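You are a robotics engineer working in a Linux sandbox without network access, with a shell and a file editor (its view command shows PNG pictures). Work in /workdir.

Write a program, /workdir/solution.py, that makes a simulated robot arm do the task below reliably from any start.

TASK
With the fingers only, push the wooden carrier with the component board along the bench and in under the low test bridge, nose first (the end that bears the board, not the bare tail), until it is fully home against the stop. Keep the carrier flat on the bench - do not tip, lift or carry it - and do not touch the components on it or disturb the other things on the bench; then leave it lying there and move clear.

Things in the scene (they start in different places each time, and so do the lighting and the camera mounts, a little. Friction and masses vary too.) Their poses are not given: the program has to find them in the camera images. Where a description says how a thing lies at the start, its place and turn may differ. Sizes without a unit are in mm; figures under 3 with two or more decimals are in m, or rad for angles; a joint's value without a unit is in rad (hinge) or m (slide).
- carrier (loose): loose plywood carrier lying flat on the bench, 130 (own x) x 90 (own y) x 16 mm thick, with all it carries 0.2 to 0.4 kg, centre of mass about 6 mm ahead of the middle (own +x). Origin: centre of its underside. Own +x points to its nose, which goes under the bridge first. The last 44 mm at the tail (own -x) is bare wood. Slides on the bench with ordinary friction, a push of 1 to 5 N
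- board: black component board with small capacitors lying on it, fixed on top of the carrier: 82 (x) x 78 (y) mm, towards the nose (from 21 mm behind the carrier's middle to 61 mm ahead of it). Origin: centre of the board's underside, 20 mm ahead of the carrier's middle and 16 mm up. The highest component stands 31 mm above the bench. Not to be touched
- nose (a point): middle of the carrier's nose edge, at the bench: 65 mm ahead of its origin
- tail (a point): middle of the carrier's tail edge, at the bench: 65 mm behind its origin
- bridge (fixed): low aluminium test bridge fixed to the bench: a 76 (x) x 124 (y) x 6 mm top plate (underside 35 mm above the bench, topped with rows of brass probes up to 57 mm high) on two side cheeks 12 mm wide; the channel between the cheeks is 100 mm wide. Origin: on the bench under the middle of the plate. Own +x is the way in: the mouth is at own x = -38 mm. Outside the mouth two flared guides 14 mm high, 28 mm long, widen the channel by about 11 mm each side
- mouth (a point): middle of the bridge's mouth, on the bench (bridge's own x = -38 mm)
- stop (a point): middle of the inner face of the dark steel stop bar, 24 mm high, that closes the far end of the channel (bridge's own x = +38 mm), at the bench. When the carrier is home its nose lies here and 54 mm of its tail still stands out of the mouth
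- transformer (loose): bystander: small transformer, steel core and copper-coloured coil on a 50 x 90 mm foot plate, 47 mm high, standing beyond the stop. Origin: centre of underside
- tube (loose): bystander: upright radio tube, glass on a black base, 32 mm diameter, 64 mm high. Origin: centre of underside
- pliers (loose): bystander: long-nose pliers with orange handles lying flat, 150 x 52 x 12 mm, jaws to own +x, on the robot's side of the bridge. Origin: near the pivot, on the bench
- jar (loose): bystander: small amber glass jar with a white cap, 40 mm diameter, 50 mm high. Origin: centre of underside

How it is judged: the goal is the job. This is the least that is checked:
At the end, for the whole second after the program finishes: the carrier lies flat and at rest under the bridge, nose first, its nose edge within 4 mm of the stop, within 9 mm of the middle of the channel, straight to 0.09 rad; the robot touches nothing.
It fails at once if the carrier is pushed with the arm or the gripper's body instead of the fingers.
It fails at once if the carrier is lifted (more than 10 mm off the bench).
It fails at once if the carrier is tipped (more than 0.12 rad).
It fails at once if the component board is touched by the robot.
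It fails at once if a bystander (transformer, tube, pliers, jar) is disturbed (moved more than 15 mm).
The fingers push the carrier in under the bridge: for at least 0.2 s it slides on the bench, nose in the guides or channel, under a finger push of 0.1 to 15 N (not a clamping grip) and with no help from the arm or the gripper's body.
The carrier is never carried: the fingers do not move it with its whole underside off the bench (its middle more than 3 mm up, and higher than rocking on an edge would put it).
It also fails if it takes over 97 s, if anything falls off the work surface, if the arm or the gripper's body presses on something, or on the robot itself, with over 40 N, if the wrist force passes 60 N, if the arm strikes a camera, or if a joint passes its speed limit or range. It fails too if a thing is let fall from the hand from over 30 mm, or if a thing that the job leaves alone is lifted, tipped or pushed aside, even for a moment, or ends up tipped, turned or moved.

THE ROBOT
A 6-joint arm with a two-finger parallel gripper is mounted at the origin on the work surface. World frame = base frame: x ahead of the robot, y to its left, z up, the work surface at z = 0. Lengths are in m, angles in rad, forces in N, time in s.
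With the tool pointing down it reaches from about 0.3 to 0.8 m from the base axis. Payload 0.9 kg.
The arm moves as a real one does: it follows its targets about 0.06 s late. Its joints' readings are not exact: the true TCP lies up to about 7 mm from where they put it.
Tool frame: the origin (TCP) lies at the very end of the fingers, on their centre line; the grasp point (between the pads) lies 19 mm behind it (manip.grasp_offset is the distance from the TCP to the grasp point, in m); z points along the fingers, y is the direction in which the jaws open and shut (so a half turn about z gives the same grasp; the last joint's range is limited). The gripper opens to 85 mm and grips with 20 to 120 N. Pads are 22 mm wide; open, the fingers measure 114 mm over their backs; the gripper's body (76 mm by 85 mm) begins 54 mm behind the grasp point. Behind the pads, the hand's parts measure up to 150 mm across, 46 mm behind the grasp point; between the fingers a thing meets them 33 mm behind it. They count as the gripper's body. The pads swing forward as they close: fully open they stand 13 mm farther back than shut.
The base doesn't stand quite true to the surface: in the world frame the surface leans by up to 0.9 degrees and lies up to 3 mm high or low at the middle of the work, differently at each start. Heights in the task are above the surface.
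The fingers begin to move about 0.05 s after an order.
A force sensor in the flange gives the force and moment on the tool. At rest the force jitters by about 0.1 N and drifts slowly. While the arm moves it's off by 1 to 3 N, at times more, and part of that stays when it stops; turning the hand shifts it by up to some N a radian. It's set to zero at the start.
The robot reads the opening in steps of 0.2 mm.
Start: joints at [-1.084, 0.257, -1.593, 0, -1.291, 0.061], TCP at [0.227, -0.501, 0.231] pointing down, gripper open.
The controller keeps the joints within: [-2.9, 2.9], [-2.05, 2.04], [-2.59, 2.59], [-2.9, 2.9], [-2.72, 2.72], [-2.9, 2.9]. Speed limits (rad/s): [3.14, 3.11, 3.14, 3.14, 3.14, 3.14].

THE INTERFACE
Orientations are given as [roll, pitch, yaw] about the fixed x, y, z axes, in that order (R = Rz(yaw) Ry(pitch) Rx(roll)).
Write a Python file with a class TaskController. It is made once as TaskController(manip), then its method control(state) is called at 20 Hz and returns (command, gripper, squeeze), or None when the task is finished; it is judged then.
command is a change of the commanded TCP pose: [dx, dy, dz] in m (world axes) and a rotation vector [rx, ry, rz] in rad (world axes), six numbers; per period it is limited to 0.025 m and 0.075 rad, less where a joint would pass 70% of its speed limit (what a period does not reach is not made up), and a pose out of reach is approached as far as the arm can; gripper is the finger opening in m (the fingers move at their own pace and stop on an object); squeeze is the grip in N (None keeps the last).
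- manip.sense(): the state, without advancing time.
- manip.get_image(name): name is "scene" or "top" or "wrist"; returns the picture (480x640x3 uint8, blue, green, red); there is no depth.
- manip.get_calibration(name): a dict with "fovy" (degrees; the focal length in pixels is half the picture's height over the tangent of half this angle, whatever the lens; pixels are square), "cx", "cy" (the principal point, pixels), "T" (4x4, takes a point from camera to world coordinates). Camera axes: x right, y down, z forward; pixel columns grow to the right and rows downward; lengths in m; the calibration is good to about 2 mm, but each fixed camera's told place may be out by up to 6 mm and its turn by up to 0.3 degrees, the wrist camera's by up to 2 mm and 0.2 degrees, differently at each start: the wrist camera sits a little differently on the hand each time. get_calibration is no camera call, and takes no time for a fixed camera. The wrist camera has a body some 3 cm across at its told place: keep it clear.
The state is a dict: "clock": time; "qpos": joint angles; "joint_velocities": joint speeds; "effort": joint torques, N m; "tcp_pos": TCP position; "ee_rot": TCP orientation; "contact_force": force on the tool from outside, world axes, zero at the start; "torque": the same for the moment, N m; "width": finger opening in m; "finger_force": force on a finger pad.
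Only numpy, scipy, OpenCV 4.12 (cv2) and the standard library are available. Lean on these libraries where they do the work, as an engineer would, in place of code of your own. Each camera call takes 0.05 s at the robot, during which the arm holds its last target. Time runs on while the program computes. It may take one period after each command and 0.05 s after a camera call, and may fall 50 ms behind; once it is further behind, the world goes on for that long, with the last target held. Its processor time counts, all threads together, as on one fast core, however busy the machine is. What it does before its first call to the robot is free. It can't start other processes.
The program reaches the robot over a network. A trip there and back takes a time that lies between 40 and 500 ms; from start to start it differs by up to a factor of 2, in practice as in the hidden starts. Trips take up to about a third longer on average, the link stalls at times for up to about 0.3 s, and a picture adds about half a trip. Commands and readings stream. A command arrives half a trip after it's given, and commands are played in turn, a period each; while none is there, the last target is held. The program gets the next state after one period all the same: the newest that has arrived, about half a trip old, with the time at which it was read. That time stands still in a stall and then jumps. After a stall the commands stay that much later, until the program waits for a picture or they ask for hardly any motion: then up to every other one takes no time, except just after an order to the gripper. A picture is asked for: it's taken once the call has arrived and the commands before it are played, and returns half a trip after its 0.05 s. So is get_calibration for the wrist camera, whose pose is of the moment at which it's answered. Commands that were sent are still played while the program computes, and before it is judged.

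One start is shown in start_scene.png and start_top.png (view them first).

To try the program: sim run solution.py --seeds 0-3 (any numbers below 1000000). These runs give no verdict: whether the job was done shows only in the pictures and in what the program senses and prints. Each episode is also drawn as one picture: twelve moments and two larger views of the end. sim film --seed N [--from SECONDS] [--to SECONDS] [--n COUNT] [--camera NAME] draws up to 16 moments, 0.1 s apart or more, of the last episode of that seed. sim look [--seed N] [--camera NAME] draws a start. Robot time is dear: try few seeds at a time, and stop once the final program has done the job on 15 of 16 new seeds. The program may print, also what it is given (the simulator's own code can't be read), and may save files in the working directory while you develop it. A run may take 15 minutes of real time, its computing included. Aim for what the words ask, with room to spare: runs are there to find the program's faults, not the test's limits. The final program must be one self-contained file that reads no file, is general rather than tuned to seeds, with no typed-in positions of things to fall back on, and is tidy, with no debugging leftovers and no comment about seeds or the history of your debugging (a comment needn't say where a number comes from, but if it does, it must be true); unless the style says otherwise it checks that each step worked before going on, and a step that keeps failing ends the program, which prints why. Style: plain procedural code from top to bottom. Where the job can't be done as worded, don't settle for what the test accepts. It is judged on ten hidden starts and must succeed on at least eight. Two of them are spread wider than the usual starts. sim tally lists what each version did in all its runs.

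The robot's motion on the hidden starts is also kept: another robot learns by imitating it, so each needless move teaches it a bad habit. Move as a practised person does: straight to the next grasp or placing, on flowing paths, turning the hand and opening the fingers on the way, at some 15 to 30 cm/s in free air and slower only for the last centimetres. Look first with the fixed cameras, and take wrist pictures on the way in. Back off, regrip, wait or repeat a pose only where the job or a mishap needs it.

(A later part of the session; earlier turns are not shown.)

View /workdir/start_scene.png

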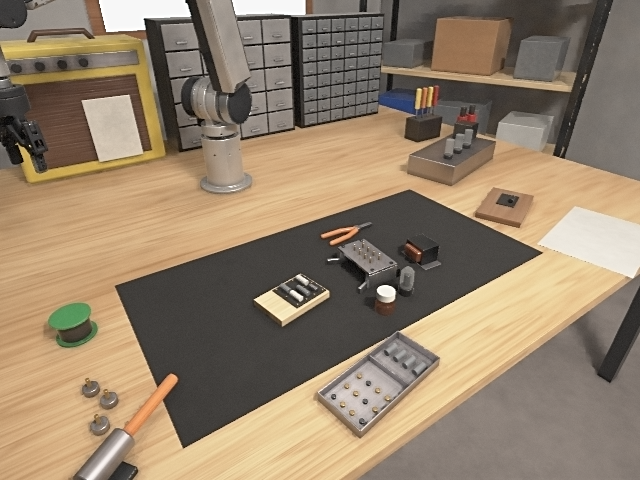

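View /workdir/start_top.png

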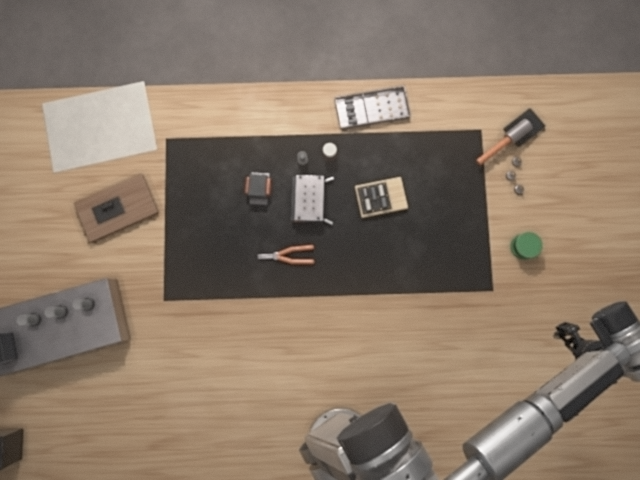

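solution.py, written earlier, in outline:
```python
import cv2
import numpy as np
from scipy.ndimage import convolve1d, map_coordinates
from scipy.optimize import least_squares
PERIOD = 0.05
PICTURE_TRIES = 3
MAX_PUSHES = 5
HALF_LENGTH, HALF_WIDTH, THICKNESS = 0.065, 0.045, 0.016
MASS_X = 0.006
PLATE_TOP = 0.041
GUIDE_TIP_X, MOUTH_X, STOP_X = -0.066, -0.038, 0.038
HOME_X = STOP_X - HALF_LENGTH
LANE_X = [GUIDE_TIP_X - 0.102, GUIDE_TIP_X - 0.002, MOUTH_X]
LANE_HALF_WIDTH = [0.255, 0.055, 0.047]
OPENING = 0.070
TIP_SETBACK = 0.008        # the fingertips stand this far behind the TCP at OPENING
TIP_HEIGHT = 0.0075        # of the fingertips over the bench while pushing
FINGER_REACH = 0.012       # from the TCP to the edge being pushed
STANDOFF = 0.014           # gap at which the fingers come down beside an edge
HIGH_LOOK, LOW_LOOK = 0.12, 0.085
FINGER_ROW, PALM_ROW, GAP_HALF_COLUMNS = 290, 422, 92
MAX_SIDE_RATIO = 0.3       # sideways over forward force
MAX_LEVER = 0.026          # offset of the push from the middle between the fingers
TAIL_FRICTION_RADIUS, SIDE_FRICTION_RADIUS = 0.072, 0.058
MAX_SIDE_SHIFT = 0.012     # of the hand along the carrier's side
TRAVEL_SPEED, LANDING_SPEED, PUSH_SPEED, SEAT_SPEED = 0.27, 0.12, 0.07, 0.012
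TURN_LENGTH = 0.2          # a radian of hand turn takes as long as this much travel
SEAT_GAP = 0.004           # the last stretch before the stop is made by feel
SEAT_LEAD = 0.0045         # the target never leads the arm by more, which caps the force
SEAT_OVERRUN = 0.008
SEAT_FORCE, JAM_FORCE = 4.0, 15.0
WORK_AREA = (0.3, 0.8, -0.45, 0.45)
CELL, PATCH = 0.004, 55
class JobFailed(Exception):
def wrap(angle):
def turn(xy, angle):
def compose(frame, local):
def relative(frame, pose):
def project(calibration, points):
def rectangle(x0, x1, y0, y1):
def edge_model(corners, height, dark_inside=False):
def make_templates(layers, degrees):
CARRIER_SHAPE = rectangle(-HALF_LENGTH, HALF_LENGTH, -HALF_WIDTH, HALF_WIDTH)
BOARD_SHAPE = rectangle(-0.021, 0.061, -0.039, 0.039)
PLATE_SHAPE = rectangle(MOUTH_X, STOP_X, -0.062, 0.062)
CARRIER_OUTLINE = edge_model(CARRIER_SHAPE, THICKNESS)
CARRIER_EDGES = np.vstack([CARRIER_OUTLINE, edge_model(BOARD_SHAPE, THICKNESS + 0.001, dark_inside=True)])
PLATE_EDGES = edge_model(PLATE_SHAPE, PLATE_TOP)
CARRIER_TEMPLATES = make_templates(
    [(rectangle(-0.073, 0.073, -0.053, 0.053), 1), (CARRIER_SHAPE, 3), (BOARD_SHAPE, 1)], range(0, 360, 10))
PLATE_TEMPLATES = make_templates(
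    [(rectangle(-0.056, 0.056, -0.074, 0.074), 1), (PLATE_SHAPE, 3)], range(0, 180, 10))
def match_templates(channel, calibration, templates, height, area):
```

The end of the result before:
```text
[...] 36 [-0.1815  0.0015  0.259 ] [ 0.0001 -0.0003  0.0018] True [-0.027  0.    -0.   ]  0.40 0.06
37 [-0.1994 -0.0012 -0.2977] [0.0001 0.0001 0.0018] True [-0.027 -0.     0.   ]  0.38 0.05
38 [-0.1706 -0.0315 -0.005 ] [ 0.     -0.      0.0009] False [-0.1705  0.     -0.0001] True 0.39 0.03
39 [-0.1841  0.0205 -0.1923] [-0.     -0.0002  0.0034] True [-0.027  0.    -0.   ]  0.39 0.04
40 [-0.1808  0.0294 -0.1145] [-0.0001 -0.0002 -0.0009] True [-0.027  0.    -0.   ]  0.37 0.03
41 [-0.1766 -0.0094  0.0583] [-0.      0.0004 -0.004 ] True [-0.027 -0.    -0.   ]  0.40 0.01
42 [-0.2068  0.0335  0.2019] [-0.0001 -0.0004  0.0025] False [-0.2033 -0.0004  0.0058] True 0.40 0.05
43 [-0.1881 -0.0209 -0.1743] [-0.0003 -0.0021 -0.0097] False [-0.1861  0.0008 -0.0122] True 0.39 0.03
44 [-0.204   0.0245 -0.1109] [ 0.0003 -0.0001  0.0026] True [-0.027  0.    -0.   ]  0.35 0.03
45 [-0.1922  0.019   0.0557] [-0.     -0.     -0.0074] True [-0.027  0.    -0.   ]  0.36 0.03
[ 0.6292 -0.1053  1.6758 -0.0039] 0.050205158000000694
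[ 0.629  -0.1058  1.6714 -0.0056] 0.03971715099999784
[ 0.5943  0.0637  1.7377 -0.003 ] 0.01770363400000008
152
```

```bash
cd /workdir; cat > wrap_body.py <<'E'

import pickle
_T, _loc, _plan, _seat = TaskController, locate_carrier, plan_push, seat
LOG=[]; PICS=[]; EV=[]
np.set_printoptions(precision=4,suppress=True,linewidth=200)
class Rec:
    def __init__(s,m): s.m=m
    def sense(s): return s.m.sense()
    def get_image(s,n):
        im=s.m.get_image(n); PICS.append([n,im,s.__dict__.get('top'),s.m.sense()]); return im
    def get_calibration(s,n):
        c=s.m.get_calibration(n)
        if n=='top': s.top=c
        else: PICS[-1][2]=c
        return c
def locate_carrier(m,g,b):
    p=_loc(m,g,b); print('%.2f'%m.sense()['clock'],'seen-guess',relative(g,p),'in bridge',relative(b,p)); EV.append((len(PICS)-1,g.copy(),b.copy(),p.copy())); return p
def plan_push(s):
    r=_plan(s); print('plan',s,'home' if r[3] else ('side',r[0][-1])); return r
def seat(m,t,h,f):
    t0=m.sense()['clock']; a=t.copy(); r=yield from _seat(m,t,h,f)
    print('seat',r,'slide',f.round(1),'dt %.2f'%(m.sense()['clock']-t0),'past nominal mm %.1f'%(1000*((m.sense()['tcp_pos'][:2]-a[:2])@h-SEAT_GAP))); return r
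class TaskController(_T):
    def __init__(s,m): _T.__init__(s,Rec(m))
    def control(s,st):
        r=_T.control(s,st); LOG.append((st,r))
        if r is None:
            k='%06d'%(PICS[0][1].sum()%1000000); print('key',k); pickle.dump((LOG,PICS,EV),open('d/r_%s.pkl'%k,'wb'))
        return r
E
cat solution.py wrap_body.py > dev.py; sim run dev.py --seeds 0; sim run dev.py --seeds 2
```

```text
seed 0: ran (13.38 s, 0.49 s of it while the program computed)
  peaks (forces smoothed over 0.04 s; joint_speed as a share of its limit): {'wrist_N': 12.24, 'joint_speed': 0.37}
  printed:
    plan [-0.1791  0.032   0.1609  0.    ] ('side', array([-0.1764, -0.0003,  0.005 ,  0.    ]))
    3.33 seen-guess [-0.0021  0.011  -0.0077 -0.0025] in bridge [-0.1829  0.0425  0.1532 -0.0025]
    7.12 seen-guess [ 0.0023  0.0009 -0.0137  0.001 ] in bridge [-0.1741  0.0006 -0.0088  0.001 ]
    plan [-0.1741  0.0006 -0.0088  0.001 ] home
    seat True slide [ 2.7 -3.4  1. ] dt 0.65 past nominal mm -0.1
    12.01 seen-guess [-0.0023  0.0006 -0.0116  0.0015] in bridge [-0.0261  0.0006 -0.0116  0.0025]
    The carrier is home against the stop.
    key 327128
seed 0 drawn, picture: /workdir/pics/film_3_0.png
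1 run
seed 2: ran (9.67 s, 0.38 s of it while the program computed)
  peaks (forces smoothed over 0.04 s; joint_speed as a share of its limit): {'wrist_N': 13.73, 'joint_speed': 0.34}
  printed:
    plan [-0.1865  0.0154 -0.3303  0.    ] home
    2.92 seen-guess [-0.0098  0.0116  0.0039 -0.0044] in bridge [-0.192   0.0296 -0.3263 -0.0044]
    seat True slide [-0.9 -3.2  1.9] dt 0.75 past nominal mm 1.5
    8.30 seen-guess [-0.0011  0.0014 -0.0143 -0.0001] in bridge [-0.0235  0.0014 -0.0143 -0.0001]
    The carrier is home against the stop.
    key 679902
seed 2 drawn, picture: /workdir/pics/film_4_2.png
1 run
```

View /workdir/pics/film_3_0.png

```bash
cd /workdir; cat > show.py <<'E'
import solution as S, numpy as np, cv2, pickle, sys
rows=[]
for k in sys.argv[1:]:
    LOG,PICS,EV=pickle.load(open(f'd/r_{k}.pkl','rb'))
    for i,g,b,p in EV:
        n,im,cal,st=PICS[i]; o=np.array([200,150])
        v=cv2.resize(im[150:450,200:450],None,fx=2,fy=2,interpolation=cv2.INTER_CUBIC)
        for E,q,c in ((S.CARRIER_EDGES,p,(0,0,255)),(S.PLATE_EDGES,S.compose(p,[.027,0,0,0]) if i==EV[-1][0] else b+9,(255,0,0))):
            for u in S.edge_pixels(cal,E,q): cv2.circle(v,tuple(np.round((u-o+.5)*2-.5).astype(int)),1,c,-1)
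        rows.append(v)
    n,im,cal,st=PICS[0]
while len(rows)%3: rows.append(rows[0]*0)
cv2.imwrite('m.png',np.vstack([np.hstack(rows[i:i+3]) for i in range(0,len(rows),3)]))
E
python3 show.py 327128 679902
python3 - <<'E'
import pickle,numpy as np
np.set_printoptions(precision=4,suppress=True,linewidth=200)
LOG,PICS,EV=pickle.load(open('/workdir/d/r_679902.pkl','rb'))
for st,r in LOG[::2]: print('%.2f'%st['clock'],st['tcp_pos'],'%.3f'%st['ee_rot'][2],st['contact_force'].round(1),st['torque'][2].round(2),None if r is None else (np.linalg.norm(r[0][:3])*20).round(3))
E
```

View /workdir/m.png

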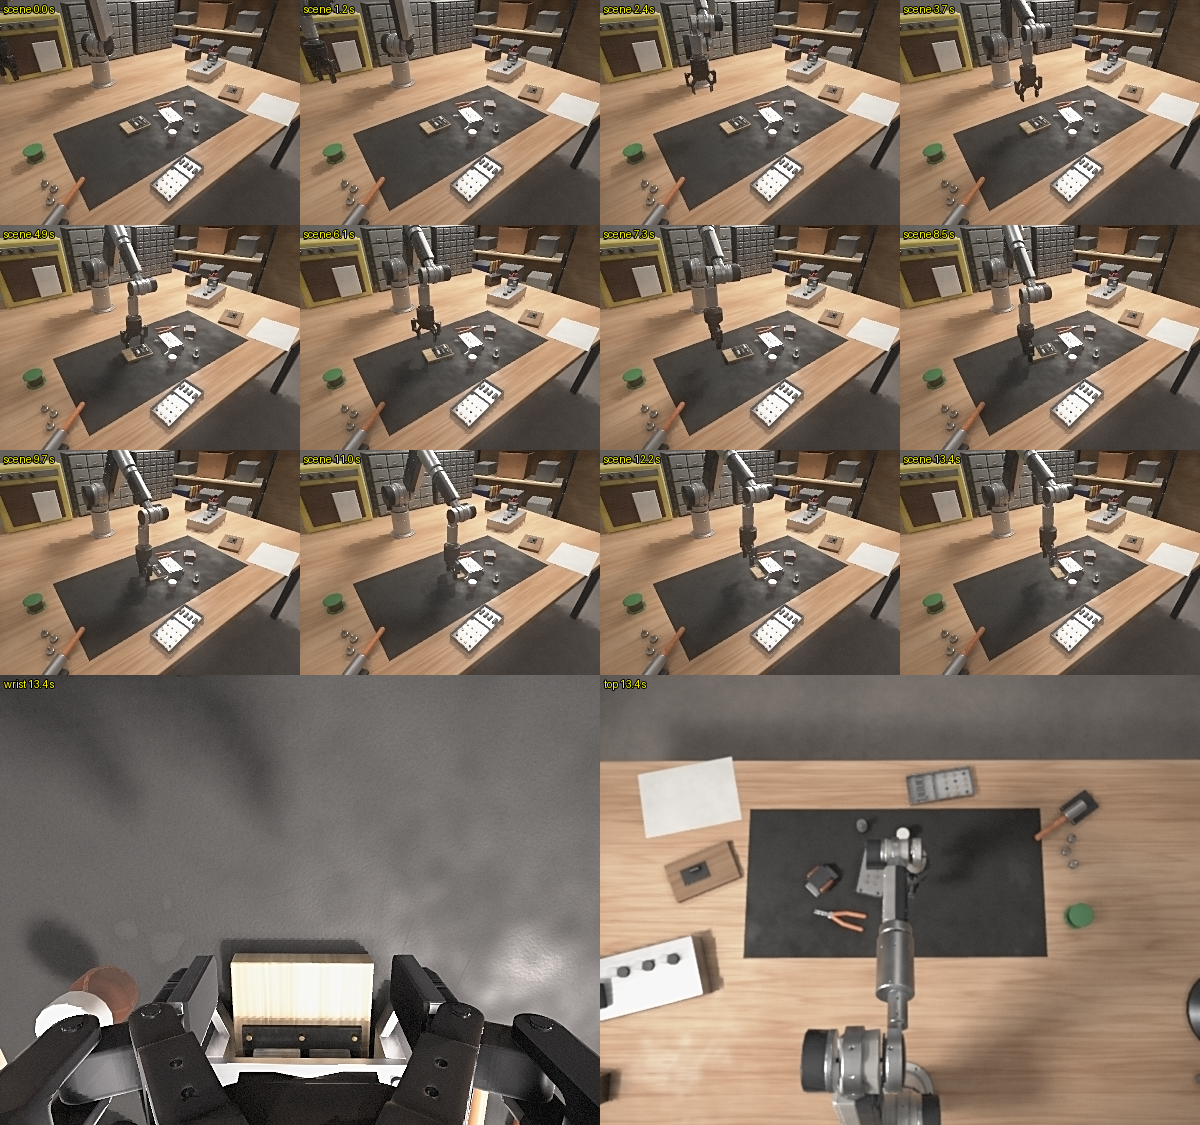

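```text
0.00 [ 0.2271 -0.5006  0.2307] -1.145 [0. 0. 0.] 0.0 0.01
0.68 [ 0.2271 -0.5006  0.2307] -1.145 [0.1 0.2 0.1] 0.0 0.101
0.78 [ 0.2271 -0.5006  0.2307] -1.145 [ 0.2 -0.1 -0.1] 0.0 0.226
0.88 [ 0.2278 -0.4996  0.2307] -1.155 [-0.4 -1.3  0.8] 0.0 0.27
0.98 [ 0.2343 -0.491   0.2275] -1.184 [-1.2 -1.4  1.4] 0.02 0.27
1.08 [ 0.2471 -0.4743  0.2217] -1.233 [-0.5 -2.3  0.2] 0.02 0.27
1.18 [ 0.2636 -0.4532  0.215 ] -1.288 [-1.4 -1.6 -0.4] 0.01 0.27
1.28 [ 0.2801 -0.4323  0.2081] -1.346 [-0.5 -2.3  0. ] 0.01 0.27
1.38 [ 0.2962 -0.4117  0.2011] -1.404 [-0.1 -1.  -1.2] 0.01 0.27
1.48 [ 0.3122 -0.3912  0.194 ] -1.463 [ 0.1 -1.5 -1.2] 0.03 0.27
1.58 [ 0.3282 -0.3706  0.187 ] -1.521 [-0.9 -0.5  0.1] 0.02 0.27
1.68 [ 0.3443 -0.35    0.1799] -1.580 [-0.8 -1.3 -0.6] 0.02 0.27
1.78 [ 0.3603 -0.3295  0.1733] -1.638 [-0.8 -0.7 -0.9] 0.02 0.27
1.88 [ 0.3753 -0.3109  0.1686] -1.692 [-0.7 -2.1  0.9] 0.03 0.27
1.98 [ 0.393  -0.2887  0.1619] -1.755 [-1.2 -0.8 -0.3] 0.03 0.27
2.08 [ 0.409  -0.2681  0.1547] -1.813 [-0.8 -1.2 -0. ] 0.03 0.27
2.18 [ 0.4248 -0.2473  0.1474] -1.872 [-0.5  0.1  0.4] 0.02 0.241
2.28 [ 0.4389 -0.2259  0.1387] -1.930 [-0.2 -1.6 -0.3] 0.03 0.13
2.38 [ 0.4541 -0.2053  0.1312] -1.987 [-1.8 -1.6  0. ] 0.03 0.024
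2.48 [ 0.4677 -0.1876  0.125 ] -2.033 [-0.5 -0.5 -0.6] 0.03 0.01
3.02 [ 0.4777 -0.1769  0.1204] -2.063 [-1.  -1.5 -0.2] 0.03 0.101
3.12 [ 0.4778 -0.1769  0.1201] -2.063 [-1.  -1.5  0.3] 0.03 0.226
3.22 [ 0.4792 -0.1773  0.119 ] -2.063 [-1.4 -1.9  0.8] 0.04 0.27
3.32 [ 0.4802 -0.1776  0.1095] -2.063 [-0.3 -1.8  2.4] 0.02 0.246
3.42 [ 0.4772 -0.1767  0.0863] -2.063 [-0.7 -1.4  0.8] 0.02 0.178
3.52 [ 0.4733 -0.1756  0.0586] -2.063 [-0.1 -0.5  0.7] 0.03 0.122
3.62 [ 0.4701 -0.1746  0.034 ] -2.062 [-1.5 -2.  -0.2] 0.02 0.08
3.72 [ 0.4686 -0.1742  0.0162] -2.062 [-1.7 -1.7 -0.3] 0.03 0.061
3.82 [ 0.4685 -0.1741  0.0045] -2.062 [-1.5 -0.6  0.7] 0.03 0.069
3.92 [ 0.4689 -0.1723 -0.0026] -2.064 [-1.4 -1.5  0.3] 0.02 0.069
4.02 [ 0.4706 -0.1665 -0.0049] -2.061 [-1.1 -1.9 -0.8] 0.03 0.07
4.12 [ 0.4741 -0.1598 -0.0051] -2.048 [-1.9 -1.7  0.6] 0.04 0.07
4.22 [ 0.4804 -0.1548 -0.0046] -2.025 [-1.5 -1.4 -0.7] 0.01 0.07
4.32 [ 0.486  -0.1501 -0.0045] -1.997 [-1.3 -2.1  0.1] 0.03 0.07
4.42 [ 0.4913 -0.1454 -0.0044] -1.967 [-1.9 -2.4  0.5] 0.01 0.07
4.52 [ 0.4965 -0.1406 -0.0044] -1.936 [-2.4 -2.   1.3] 0.01 0.07
4.61 [ 0.501  -0.1362 -0.0044] -1.907 [-1.2 -3.2  0.6] 0.03 0.07
4.72 [ 0.5062 -0.1306 -0.0044] -1.874 [-0.6 -2.9  1.3] 0.01 0.07
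4.82 [ 0.5107 -0.1252 -0.0043] -1.845 [-0.6 -2.1  1.1] 0.0 0.07
4.92 [ 0.5147 -0.1195 -0.0043] -1.818 [-1.4 -3.3  1. ] 0.01 0.07
5.02 [ 0.5183 -0.1135 -0.0043] -1.794 [-1.4 -2.3  1. ] 0.0 0.07
5.12 [ 0.5214 -0.1072 -0.0042] -1.774 [-1.3 -3.7  1.5] 0.01 0.07
5.22 [ 0.524  -0.1007 -0.0043] -1.757 [-1.5 -3.5  1.4] 0.01 0.07
5.32 [ 0.5261 -0.0941 -0.0043] -1.744 [-0.7 -2.8  1.4] 0.01 0.07
5.42 [ 0.5278 -0.0873 -0.0043] -1.734 [-1.7 -2.4  2.5] 0.0 0.07
5.52 [ 0.5291 -0.0804 -0.0043] -1.730 [-1.7 -3.1  2.3] 0.01 0.07
5.62 [ 0.5301 -0.0735 -0.0043] -1.728 [-0.9 -3.2  2.2] 0.01 0.07
5.72 [ 0.531  -0.0665 -0.0043] -1.728 [-0.4 -3.7  2.5] 0.01 0.07
5.82 [ 0.5318 -0.0596 -0.0043] -1.728 [-0.9 -3.3  1.9] 0.02 0.07
5.92 [ 0.5328 -0.0526 -0.0043] -1.728 [-1.5 -2.9  1.9] 0.02 0.07
6.02 [ 0.5336 -0.0457 -0.0044] -1.729 [-0.9 -2.8  1.4] 0.01 0.069
6.12 [ 0.5345 -0.0388 -0.0044] -1.729 [-1.  -3.1  1.9] 0.01 0.055
6.22 [ 0.5355 -0.0318 -0.0044] -1.730 [-0.3 -3.4  2. ] 0.02 0.023
6.32 [ 0.5364 -0.0251 -0.0044] -1.730 [-0.2 -3.5  1.7] 0.03 0.002
6.42 [ 0.5372 -0.0198 -0.0044] -1.729 [-0.8 -2.3  1.4] 0.01 0.012
6.52 [ 0.5375 -0.0178 -0.0044] -1.729 [-1.8 -3.2  1.6] 0.03 0.012
6.62 [ 0.5375 -0.0177 -0.0044] -1.729 [-1.7 -3.3  1.2] 0.07 0.012
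6.72 [ 0.5374 -0.0172 -0.0044] -1.731 [-1.  -2.8  0.1] 0.03 0.012
6.82 [ 0.5378 -0.0159 -0.0044] -1.730 [-0.5 -2.9  1.6] 0.04 0.012
6.92 [ 0.538  -0.0146 -0.0044] -1.730 [-0.7 -2.8  1.4] 0.03 0.012
7.02 [ 0.5383 -0.0134 -0.0044] -1.730 [-0.8 -3.1  1.7] 0.03 0.012
7.12 [ 0.5382 -0.0125 -0.0044] -1.730 [-1.8 -7.9  2.1] -0.12 0.004
7.22 [ 0.5381 -0.0123 -0.0044] -1.731 [ -3.  -11.4   3. ] -0.19 0.043
7.32 [ 0.538  -0.0122 -0.0044] -1.731 [ -4.4 -14.9   3.6] -0.29 0.104
7.42 [ 0.538  -0.0123 -0.0044] -1.731 [ -3.8 -14.    3.6] -0.3 0.209
7.52 [ 0.5378 -0.0136 -0.0044] -1.725 [-0.3 -0.4 -1.2] 0.01 0.262
7.62 [ 0.5353 -0.0189  0.003 ] -1.725 [-0.4 -1.8 -1.4] 0.02 0.208
7.72 [ 0.5336 -0.0229  0.0241] -1.727 [-0.6 -1.2 -2. ] 0.02 0.083
7.82 [ 0.5347 -0.0254  0.0513] -1.727 [-1.3 -1.   0.8] 0.02 0.007
```

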